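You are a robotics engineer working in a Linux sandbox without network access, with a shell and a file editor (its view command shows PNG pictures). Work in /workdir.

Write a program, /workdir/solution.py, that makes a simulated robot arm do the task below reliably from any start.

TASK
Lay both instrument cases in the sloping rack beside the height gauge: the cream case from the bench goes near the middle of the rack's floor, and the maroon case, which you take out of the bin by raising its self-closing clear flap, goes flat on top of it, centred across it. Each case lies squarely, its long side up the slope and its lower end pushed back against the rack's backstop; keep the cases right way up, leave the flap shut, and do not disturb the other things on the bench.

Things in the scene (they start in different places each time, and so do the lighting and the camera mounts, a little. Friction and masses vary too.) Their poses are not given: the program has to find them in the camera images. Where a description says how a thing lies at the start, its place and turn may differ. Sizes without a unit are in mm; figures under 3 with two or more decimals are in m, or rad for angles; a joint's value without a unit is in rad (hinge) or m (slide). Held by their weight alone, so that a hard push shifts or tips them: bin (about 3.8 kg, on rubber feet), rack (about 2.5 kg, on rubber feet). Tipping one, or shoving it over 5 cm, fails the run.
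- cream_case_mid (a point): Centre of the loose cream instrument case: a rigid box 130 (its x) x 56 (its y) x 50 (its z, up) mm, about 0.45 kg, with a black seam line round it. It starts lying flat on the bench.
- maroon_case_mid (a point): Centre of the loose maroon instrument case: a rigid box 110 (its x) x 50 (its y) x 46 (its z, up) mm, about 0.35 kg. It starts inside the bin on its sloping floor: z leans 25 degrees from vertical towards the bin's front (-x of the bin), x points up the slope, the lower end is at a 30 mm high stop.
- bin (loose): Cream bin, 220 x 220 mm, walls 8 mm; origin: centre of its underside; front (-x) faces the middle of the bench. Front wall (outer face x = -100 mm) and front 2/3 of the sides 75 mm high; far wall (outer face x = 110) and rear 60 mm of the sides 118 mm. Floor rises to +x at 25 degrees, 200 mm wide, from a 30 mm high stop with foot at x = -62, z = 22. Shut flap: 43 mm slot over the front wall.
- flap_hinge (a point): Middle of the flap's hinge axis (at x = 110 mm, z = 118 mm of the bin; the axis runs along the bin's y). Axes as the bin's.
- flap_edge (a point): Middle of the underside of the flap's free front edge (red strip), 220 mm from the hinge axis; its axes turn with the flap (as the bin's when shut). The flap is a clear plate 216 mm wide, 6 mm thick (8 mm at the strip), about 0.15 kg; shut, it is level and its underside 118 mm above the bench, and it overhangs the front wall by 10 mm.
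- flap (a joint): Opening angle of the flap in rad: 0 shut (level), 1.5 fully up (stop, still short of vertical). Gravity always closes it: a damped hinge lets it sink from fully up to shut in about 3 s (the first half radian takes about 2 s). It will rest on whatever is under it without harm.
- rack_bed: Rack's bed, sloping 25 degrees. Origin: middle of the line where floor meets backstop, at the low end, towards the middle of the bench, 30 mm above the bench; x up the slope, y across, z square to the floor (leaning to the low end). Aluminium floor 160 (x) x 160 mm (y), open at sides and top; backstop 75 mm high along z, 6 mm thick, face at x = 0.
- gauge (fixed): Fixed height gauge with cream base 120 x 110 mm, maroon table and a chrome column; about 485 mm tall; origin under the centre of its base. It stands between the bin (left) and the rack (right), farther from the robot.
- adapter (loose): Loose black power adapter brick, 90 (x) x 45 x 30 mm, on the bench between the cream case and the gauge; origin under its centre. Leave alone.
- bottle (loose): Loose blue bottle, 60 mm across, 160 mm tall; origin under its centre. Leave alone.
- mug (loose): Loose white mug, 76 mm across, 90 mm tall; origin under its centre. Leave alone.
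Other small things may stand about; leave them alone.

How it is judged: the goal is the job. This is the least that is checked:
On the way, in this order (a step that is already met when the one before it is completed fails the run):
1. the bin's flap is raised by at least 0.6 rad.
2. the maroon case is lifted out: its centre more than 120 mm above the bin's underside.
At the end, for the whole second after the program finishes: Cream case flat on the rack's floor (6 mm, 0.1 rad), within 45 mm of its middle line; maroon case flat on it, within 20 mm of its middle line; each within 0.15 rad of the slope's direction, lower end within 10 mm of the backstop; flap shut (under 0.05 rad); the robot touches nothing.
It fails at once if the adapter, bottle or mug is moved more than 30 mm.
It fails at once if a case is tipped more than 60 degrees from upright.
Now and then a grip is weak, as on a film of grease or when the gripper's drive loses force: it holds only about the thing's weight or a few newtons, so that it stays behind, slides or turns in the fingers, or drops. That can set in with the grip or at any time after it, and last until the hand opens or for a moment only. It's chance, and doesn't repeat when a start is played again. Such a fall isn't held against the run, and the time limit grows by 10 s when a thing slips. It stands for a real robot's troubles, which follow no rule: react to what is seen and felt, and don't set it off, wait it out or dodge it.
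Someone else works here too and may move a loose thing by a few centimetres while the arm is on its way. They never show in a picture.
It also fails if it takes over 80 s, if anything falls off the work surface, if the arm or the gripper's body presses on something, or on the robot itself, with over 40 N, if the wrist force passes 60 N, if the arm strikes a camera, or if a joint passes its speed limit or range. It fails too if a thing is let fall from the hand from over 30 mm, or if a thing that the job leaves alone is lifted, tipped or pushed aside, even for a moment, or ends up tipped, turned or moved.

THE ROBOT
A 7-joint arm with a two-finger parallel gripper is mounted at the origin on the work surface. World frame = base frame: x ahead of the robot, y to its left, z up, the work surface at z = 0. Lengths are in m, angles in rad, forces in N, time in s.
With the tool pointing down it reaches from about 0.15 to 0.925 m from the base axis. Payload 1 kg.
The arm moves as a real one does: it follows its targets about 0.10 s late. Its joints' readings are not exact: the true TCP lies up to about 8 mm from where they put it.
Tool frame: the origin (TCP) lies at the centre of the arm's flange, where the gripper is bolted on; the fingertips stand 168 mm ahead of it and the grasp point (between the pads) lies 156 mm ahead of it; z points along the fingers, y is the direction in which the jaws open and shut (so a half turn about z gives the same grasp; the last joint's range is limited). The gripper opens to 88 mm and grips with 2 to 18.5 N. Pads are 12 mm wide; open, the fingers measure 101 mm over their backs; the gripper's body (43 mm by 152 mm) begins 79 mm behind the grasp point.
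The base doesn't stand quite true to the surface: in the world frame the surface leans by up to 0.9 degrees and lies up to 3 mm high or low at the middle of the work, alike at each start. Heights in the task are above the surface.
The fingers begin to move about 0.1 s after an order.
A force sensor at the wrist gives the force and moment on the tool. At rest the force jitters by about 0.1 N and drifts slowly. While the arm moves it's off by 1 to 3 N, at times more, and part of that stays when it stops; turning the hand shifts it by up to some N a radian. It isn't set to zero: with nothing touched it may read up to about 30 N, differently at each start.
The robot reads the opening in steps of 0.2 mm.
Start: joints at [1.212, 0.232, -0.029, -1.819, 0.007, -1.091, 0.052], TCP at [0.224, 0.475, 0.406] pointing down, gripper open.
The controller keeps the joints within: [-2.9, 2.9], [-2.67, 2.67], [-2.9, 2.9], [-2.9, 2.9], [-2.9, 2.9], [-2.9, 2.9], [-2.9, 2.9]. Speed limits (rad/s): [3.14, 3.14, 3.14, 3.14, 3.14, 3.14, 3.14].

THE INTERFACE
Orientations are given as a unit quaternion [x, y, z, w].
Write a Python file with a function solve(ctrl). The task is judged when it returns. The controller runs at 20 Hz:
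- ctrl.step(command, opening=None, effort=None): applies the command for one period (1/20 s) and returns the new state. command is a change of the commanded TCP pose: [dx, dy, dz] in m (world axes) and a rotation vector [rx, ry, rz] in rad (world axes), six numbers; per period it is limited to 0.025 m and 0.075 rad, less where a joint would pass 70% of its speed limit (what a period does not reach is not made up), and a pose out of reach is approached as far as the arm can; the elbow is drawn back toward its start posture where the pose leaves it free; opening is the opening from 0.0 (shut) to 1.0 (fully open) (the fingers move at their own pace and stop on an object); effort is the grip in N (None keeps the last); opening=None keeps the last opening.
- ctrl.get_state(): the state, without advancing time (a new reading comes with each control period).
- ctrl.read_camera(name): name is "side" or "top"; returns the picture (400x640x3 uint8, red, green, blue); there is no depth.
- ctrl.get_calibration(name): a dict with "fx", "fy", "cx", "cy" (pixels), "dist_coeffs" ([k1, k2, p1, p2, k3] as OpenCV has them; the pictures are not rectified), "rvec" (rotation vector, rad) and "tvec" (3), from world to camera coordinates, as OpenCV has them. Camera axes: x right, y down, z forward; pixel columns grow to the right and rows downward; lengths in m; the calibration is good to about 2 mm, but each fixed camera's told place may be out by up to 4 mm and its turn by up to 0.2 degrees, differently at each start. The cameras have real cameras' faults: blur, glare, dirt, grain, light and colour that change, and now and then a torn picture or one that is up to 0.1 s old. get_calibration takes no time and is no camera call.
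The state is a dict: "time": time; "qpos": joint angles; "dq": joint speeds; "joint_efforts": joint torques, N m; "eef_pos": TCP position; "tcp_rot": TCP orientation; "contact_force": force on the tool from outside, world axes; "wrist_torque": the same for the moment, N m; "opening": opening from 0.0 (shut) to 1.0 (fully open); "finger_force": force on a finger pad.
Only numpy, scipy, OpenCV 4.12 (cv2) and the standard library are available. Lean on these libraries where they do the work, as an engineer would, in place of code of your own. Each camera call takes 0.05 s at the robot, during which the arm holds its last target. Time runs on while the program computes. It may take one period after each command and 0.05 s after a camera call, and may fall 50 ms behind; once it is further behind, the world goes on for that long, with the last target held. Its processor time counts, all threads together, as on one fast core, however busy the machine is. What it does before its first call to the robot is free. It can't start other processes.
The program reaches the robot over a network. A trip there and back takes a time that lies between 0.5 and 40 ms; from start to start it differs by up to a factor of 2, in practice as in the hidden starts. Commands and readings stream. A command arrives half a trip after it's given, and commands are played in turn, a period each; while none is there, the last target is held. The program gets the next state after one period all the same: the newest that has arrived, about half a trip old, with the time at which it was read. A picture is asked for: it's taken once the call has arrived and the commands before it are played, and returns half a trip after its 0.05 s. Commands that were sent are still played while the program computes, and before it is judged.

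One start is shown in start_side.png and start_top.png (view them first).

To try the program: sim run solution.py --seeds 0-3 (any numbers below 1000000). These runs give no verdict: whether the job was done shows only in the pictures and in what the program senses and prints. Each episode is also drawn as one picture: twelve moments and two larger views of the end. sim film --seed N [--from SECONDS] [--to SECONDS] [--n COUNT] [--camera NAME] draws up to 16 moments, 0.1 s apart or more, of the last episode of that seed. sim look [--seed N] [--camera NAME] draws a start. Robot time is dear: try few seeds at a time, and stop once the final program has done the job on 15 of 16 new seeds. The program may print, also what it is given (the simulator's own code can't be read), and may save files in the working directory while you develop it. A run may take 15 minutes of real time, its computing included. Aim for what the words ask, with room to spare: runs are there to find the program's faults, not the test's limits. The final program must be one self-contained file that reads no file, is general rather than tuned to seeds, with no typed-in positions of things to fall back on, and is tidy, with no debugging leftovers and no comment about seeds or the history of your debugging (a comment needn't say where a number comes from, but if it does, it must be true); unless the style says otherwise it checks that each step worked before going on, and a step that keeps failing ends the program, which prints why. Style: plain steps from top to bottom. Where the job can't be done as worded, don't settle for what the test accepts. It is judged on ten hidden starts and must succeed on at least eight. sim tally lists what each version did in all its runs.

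View /workdir/start_side.png

View /workdir/start_top.png

```bash
cd /workdir; ls -la; sim --help; sim run --help; sim look --help; sim film --help; nproc; python3 -c "import numpy, scipy, cv2; print(numpy.__version__, scipy.__version__, cv2.__version__)"; python3 -m pip list 2>/dev/null
```

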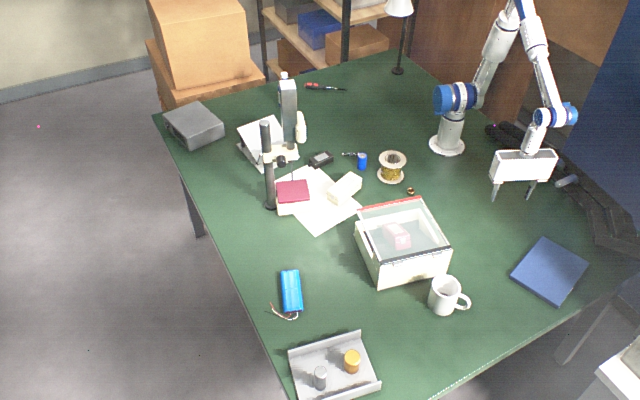

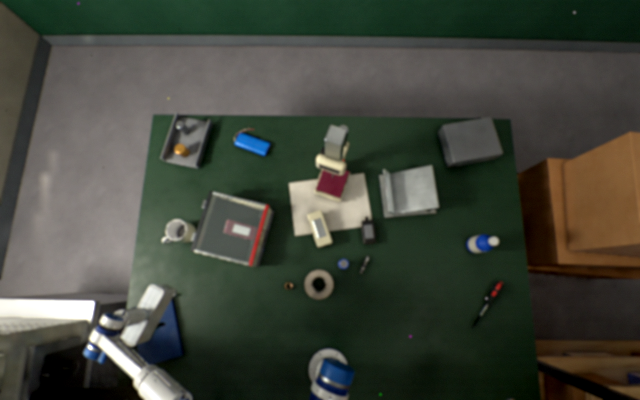

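```text
total 676
drwxr-xr-x  3 agent agent   4096 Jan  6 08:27 .
drwxr-xr-x 23 root  root    4096 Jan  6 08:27 ..
drwxr-xr-x  2 agent agent   4096 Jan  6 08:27 pics
-rw-r--r--  1 agent agent 369468 Jan  1  1970 start_side.png
-rw-r--r--  1 agent agent 304361 Jan  1  1970 start_top.png
usage: sim [-h] {run,look,film,tally} ...

positional arguments:
  {run,look,film,tally}

options:
  -h, --help            show this help message and exit
usage: sim run [-h] [--seeds SEEDS] [--film] program

positional arguments:
  program

options:
  -h, --help     show this help message and exit
  --seeds SEEDS
  --film
usage: sim look [-h] [--seed SEED] [--camera CAMERA]

options:
  -h, --help       show this help message and exit
  --seed SEED
  --camera CAMERA
usage: sim film [-h] [--seed SEED] [--from START] [--to STOP] [--n N]
                [--camera CAMERA]

options:
  -h, --help       show this help message and exit
  --seed SEED
  --from START
  --to STOP
  --n N
  --camera CAMERA
4
2.3.5 1.16.1 4.12.0
```

```bash
cd /workdir; ls pics; sim look --seed 1; sim look --seed 2 --camera top; ls pics; sim tally
cat > probe.py <<'E'
import numpy as np, cv2, pickle, os, time
def solve(ctrl):
    d={}
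    s=ctrl.get_state(); print(s)
    for n in ("side","top"):
        d[n+"_cal"]=ctrl.get_calibration(n); print(d[n+"_cal"])
        d[n]=[ctrl.read_camera(n) for i in range(6)]
    d['state']=s
    os.makedirs('/workdir/data',exist_ok=True)
    k=len(os.listdir('/workdir/data'))
    pickle.dump(d,open('/workdir/data/s%03d_%d.pkl'%(k,os.getpid()),'wb'))
    print(k, ctrl.get_state()['time'], os.getcwd())
E
time sim run probe.py --seeds 0-1; ls data pics
```

```text
picture: /workdir/pics/look_1.png
picture: /workdir/pics/look_2.png
look_1.png
look_2.png
no runs yet
seed 0: ran (1.92 s)
  peaks (forces smoothed over 0.04 s; joint_speed as a share of its limit): {'wrist_N': 0.01, 'joint_speed': 0.0}
  printed:
    {'time': 0.0, 'qpos': array([ 1.21248846,  0.23216001, -0.0285934 , -1.81943719,  0.00759504,
           -1.0908273 ,  0.05213203]), 'dq': array([-0.00341639, -0.00135575, -0.00282645,  0.00102256,  0.00153381,
            0.00446514,  0.0009155 ]), 'joint_efforts': array([ -0.08094141, -10.9888159 ,  -0.39175148,   6.61763768,
            -0.22539831,   0.02017519,   0.01312328]), 'eef_pos': array([0.2244398 , 0.47473199, 0.4056372 ]), 'tcp_rot': array([ 8.44851381e-01,  5.35000940e-01, -3.42603020e-04,  1.47016520e-04]), 'contact_force': array([ 2.94707834,  5.50145438, -9.20454872]), 'wrist_torque': array([ 0.13006788, -0.1708774 , -0.0624683 ]), 'finger_force': 0.0, 'opening': 0.9997957330912391}
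    {'fx': 477.0, 'fy': 477.0, 'cx': 327.0, 'cy': 173.9, 'dist_coeffs': array([ 0.16, -0.22,  0.  ,  0.  ,  0.  ]), 'rvec': array([ 0.64549944,  2.61446595, -1.14901105]), 'tvec': array([ 0.5091679 , -0.10665655,  1.90199472])}
    {'fx': 334.0, 'fy': 334.0, 'cx': 324.92857142857144, 'cy': 200.92857142857142, 'dist_coeffs': array([-0.0207,  0.    ,  0.    ,  0.    ,  0.    ]), 'rvec': array([ 2.09479978, -2.14458354,  0.21752769]), 'tvec': array([0.00940433, 0.58378823, 1.16177908])}
    1 0.6167 /workdir
seed 1: ran (1.92 s)
  peaks (forces smoothed over 0.04 s; joint_speed as a share of its limit): {'wrist_N': 0.01, 'joint_speed': 0.0}
  printed:
    {'time': 0.0, 'qpos': array([ 1.21250903,  0.23217886, -0.02862209, -1.81945767,  0.00760085,
           -1.0907729 ,  0.05209138]), 'dq': array([-2.91221104e-03, -7.53208076e-05,  3.75153323e-03,  4.00524996e-03,
            1.96659756e-03,  1.84805922e-03,  1.90327326e-03]), 'joint_efforts': array([ -0.0790276 , -10.9745753 ,  -0.3849055 ,   6.63458952,
            -0.21271297,   0.02564457,   0.01290031]), 'eef_pos': array([0.22444208, 0.47473201, 0.40561954]), 'tcp_rot': array([ 8.44843230e-01,  5.35013816e-01, -3.35757411e-04,  1.43444680e-04]), 'contact_force': array([ 0.77427175, -5.3607927 , -2.37664974]), 'wrist_torque': array([-0.05421038,  0.01360209, -0.06608208]), 'finger_force': 0.0, 'opening': 0.9997957330912391}
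    {'fx': 477.0, 'fy': 477.0, 'cx': 327.0, 'cy': 173.9, 'dist_coeffs': array([ 0.16, -0.22,  0.  ,  0.  ,  0.  ]), 'rvec': array([ 0.70899027,  2.61538553, -1.15451316]), 'tvec': array([ 0.4938214 , -0.13700155,  1.9207917 ])}
    {'fx': 334.0, 'fy': 334.0, 'cx': 324.92857142857144, 'cy': 200.92857142857142, 'dist_coeffs': array([-0.0207,  0.    ,  0.    ,  0.    ,  0.    ]), 'rvec': array([ 2.0709073 , -2.15581969,  0.22044297]), 'tvec': array([0.03185987, 0.58186468, 1.18266988])}
    0 0.6167 /workdir
2 run
data:
s000_988.pkl
s001_987.pkl

pics:
look_1.png
look_2.png

real	0m5.576s
user	0m0.020s
sys	0m0.012s
```

View /workdir/pics/look_1.png

View /workdir/pics/look_2.png

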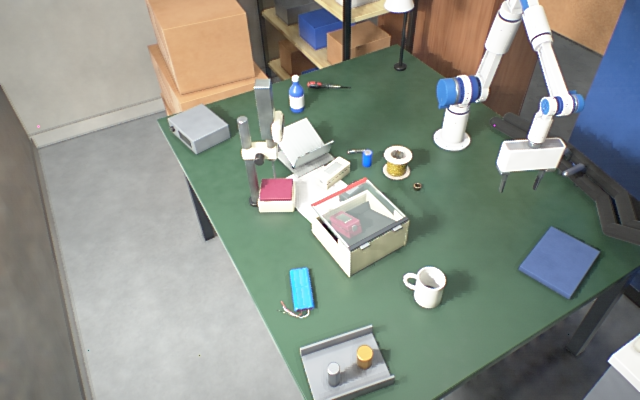

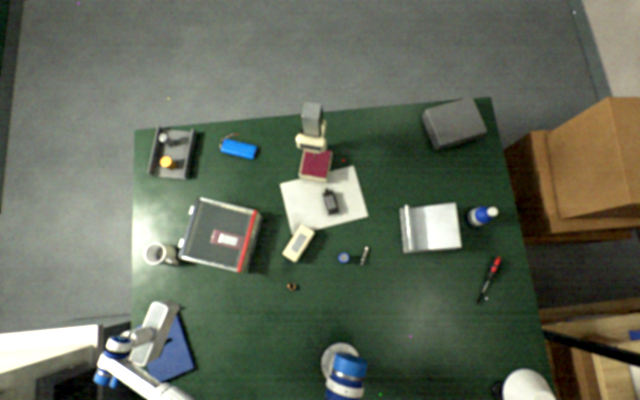

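```bash
cd /workdir; mv data/s001_987.pkl data/seed0.pkl; mv data/s000_988.pkl data/seed1.pkl
cat > probe.py <<'E'
import numpy as np, cv2, pickle, os, time, uuid
def solve(ctrl):
    d={}
    s=ctrl.get_state()
    for n in ("side","top"):
        d[n+"_cal"]=ctrl.get_calibration(n)
        d[n]=[ctrl.read_camera(n) for i in range(5)]
    d['state']=s
    f='/workdir/data/tmp_%s.pkl'%uuid.uuid4().hex[:8]
    pickle.dump(d,open(f,'wb'))
    print('FILE',f)
E
cat > ren.py <<'E'
import sys,re,os
pre=sys.argv[1]
for l in sys.stdin:
    print(l,end='')
    m=re.match(r'seed (\d+):',l)
    if m: s=m.group(1)
    m=re.search(r'FILE (\S+)',l)
    if m: os.rename(m.group(1),'/workdir/data/%s%s.pkl'%(pre,s))
E
sim run probe.py --seeds 2-19 | python3 ren.py seed | grep -c FILE; ls data
cat > v.py <<'E'
import pickle,cv2,numpy as np,sys
def load(s): return pickle.load(open(f'/workdir/data/seed{s}.pkl','rb'))
if __name__=='__main__':
    T=[];S=[]
    for s in range(20):
        d=load(s)
        t=np.median(d['top'],0).astype(np.uint8)[90:330,130:530]
        u=np.median(d['side'],0).astype(np.uint8)[70:330,180:500]
        cv2.putText(t,str(s),(5,20),0,.7,(255,255,0),2)
        T.append(t.copy());S.append(u)
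    g=lambda L,c:np.vstack([np.hstack(L[i:i+c]) for i in range(0,len(L),c)])[...,::-1]
    cv2.imwrite('pics/tops.png',g(T,4));cv2.imwrite('pics/sides.png',g(S,5))
E
python3 v.py
```

View /workdir/pics/tops.png

View /workdir/pics/sides.png

```text
18
seed0.pkl
seed1.pkl
seed10.pkl
seed11.pkl
seed12.pkl
seed13.pkl
seed14.pkl
seed15.pkl
seed16.pkl
seed17.pkl
seed18.pkl
seed19.pkl
seed2.pkl
seed3.pkl
seed4.pkl
seed5.pkl
seed6.pkl
seed7.pkl
seed8.pkl
seed9.pkl
```

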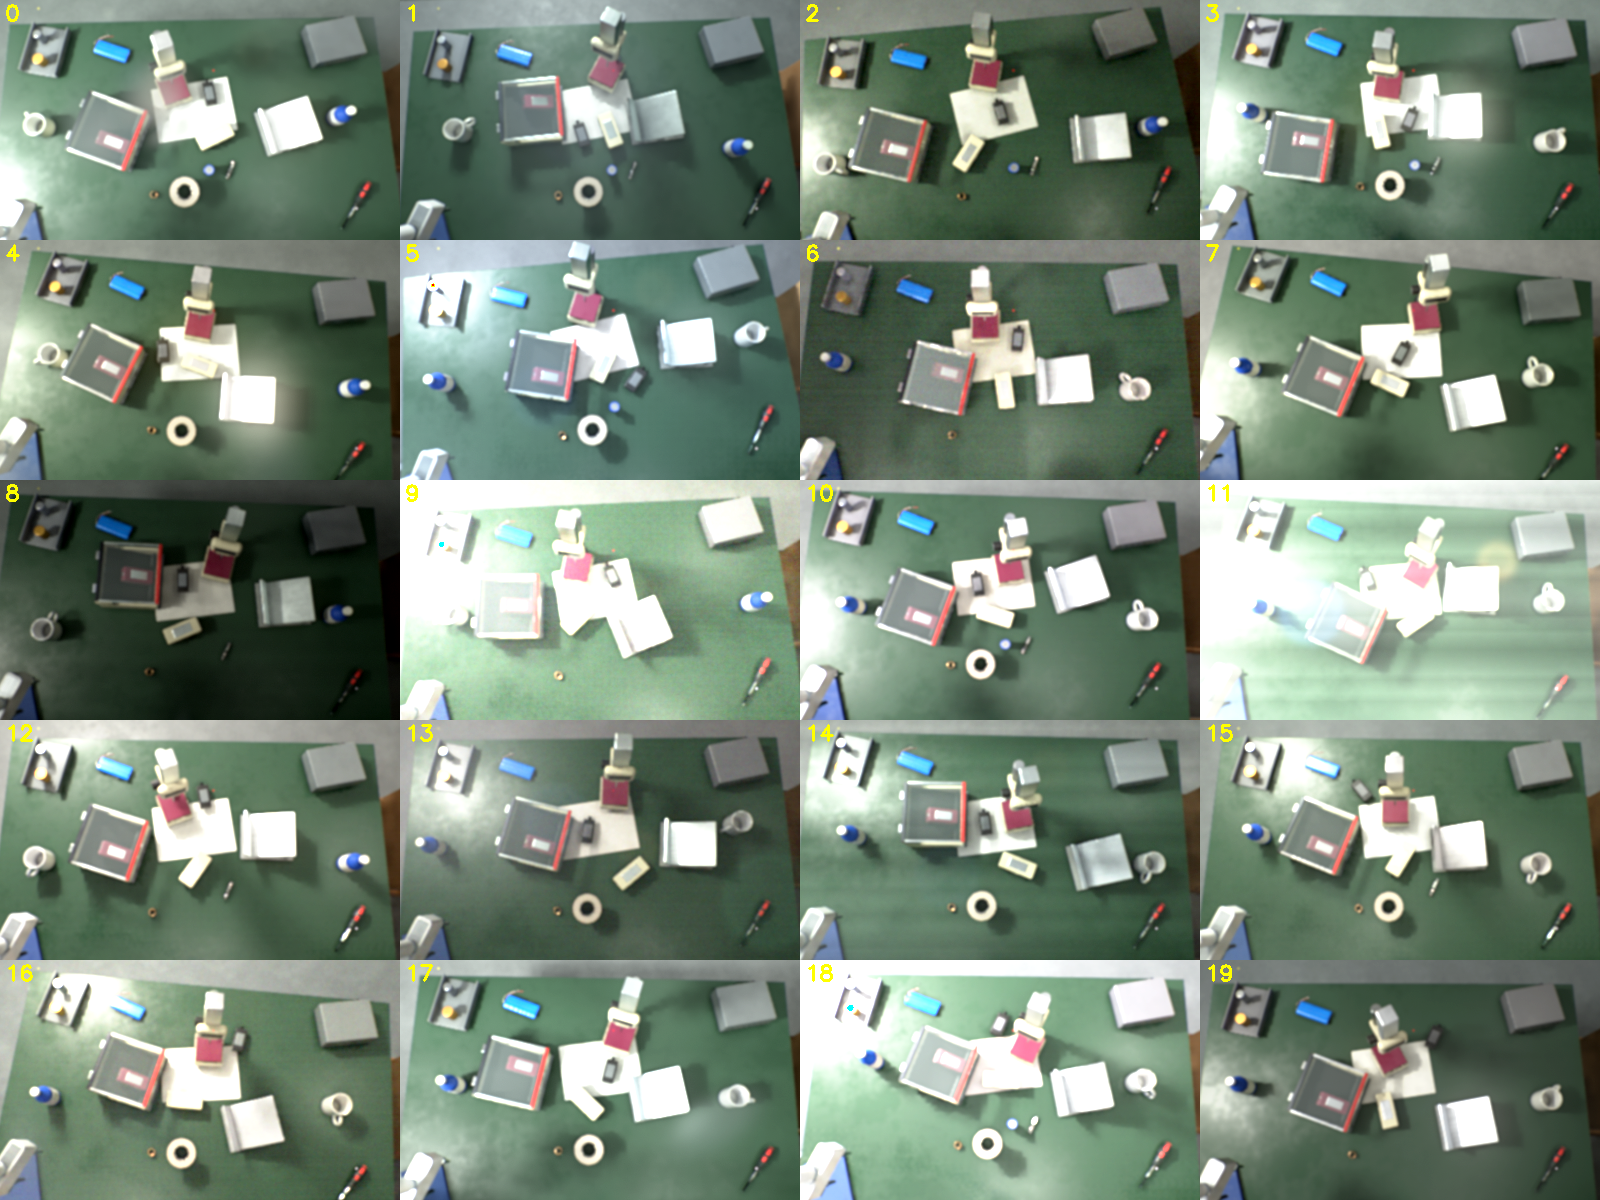

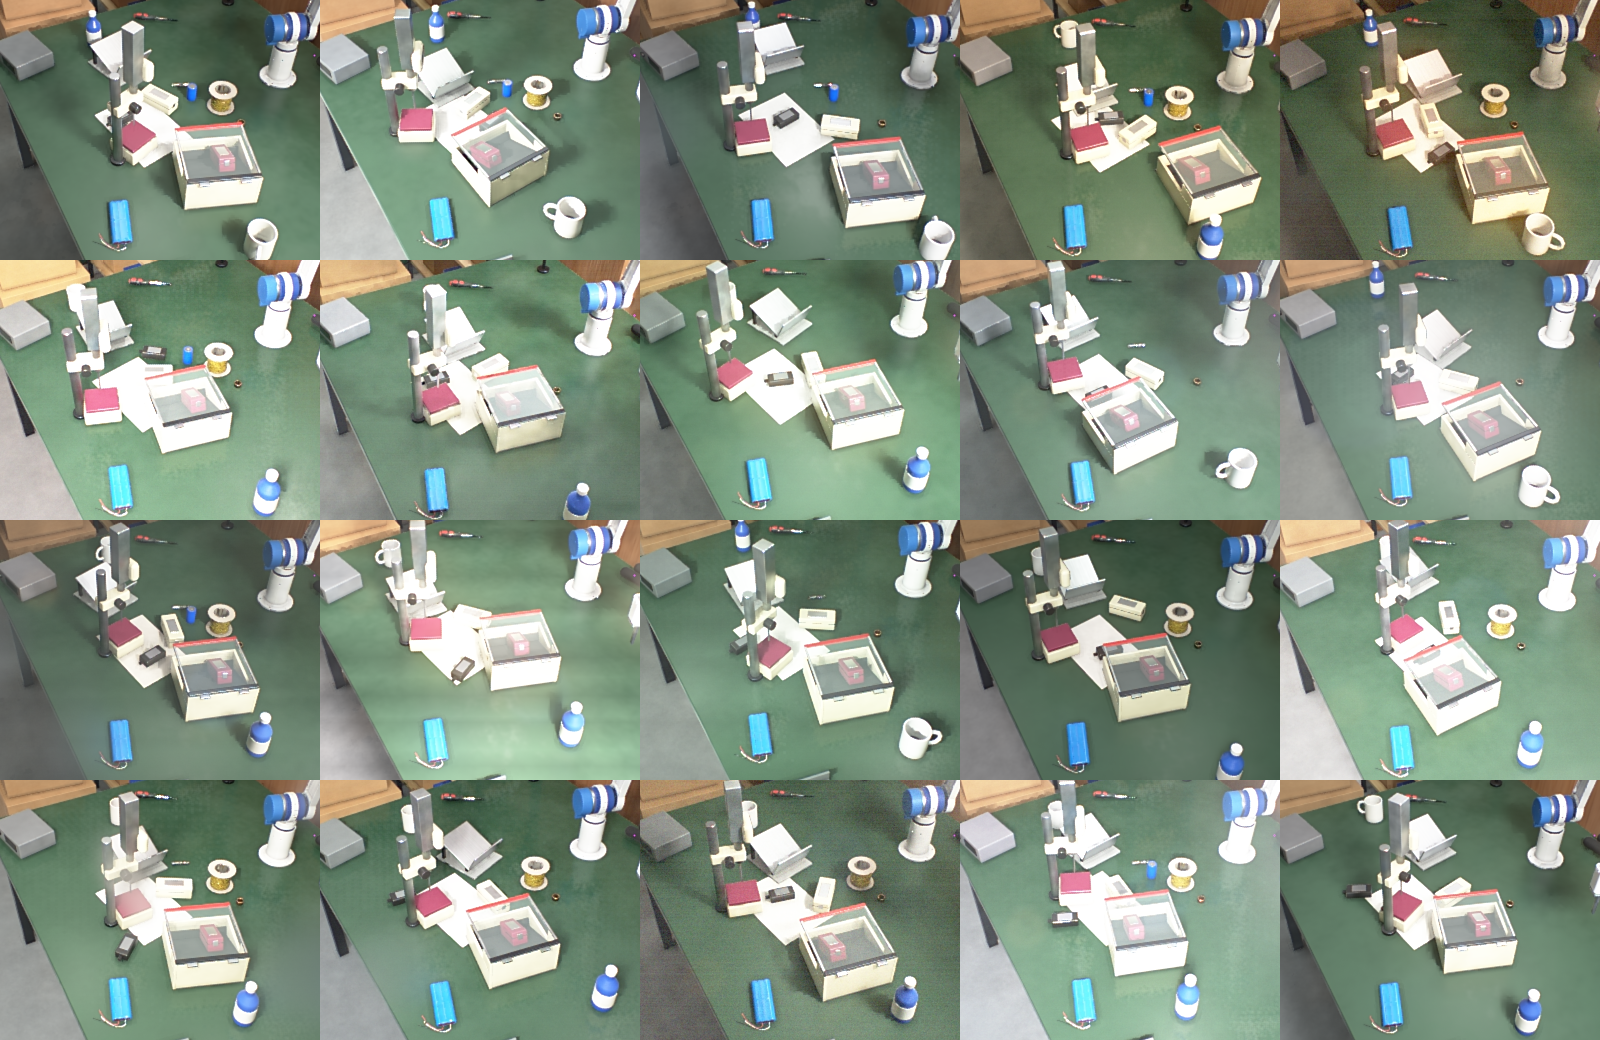

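```bash
cd /workdir; cat > z.py <<'E'
from v import *
def zoom(seeds,name):
    R=[]
    for s in seeds:
        d=load(s)
        t=np.mean(d['top'],0).astype(np.uint8)[135:285,175:455]
        u=np.mean(d['side'],0).astype(np.uint8)[105:300,225:470]
        t=cv2.resize(t,None,fx=3.9,fy=3.9,interpolation=cv2.INTER_CUBIC);u=cv2.resize(u,None,fx=3,fy=3,interpolation=cv2.INTER_CUBIC)
        R.append(np.hstack([t,u]))
    cv2.imwrite(name,np.vstack(R)[...,::-1])
zoom([1,13],'pics/z1.png');zoom([9,18],'pics/z2.png');zoom([5,16],'pics/z3.png')
E
python3 z.py
```

View /workdir/pics/z1.png

View /workdir/pics/z2.png

View /workdir/pics/z3.png

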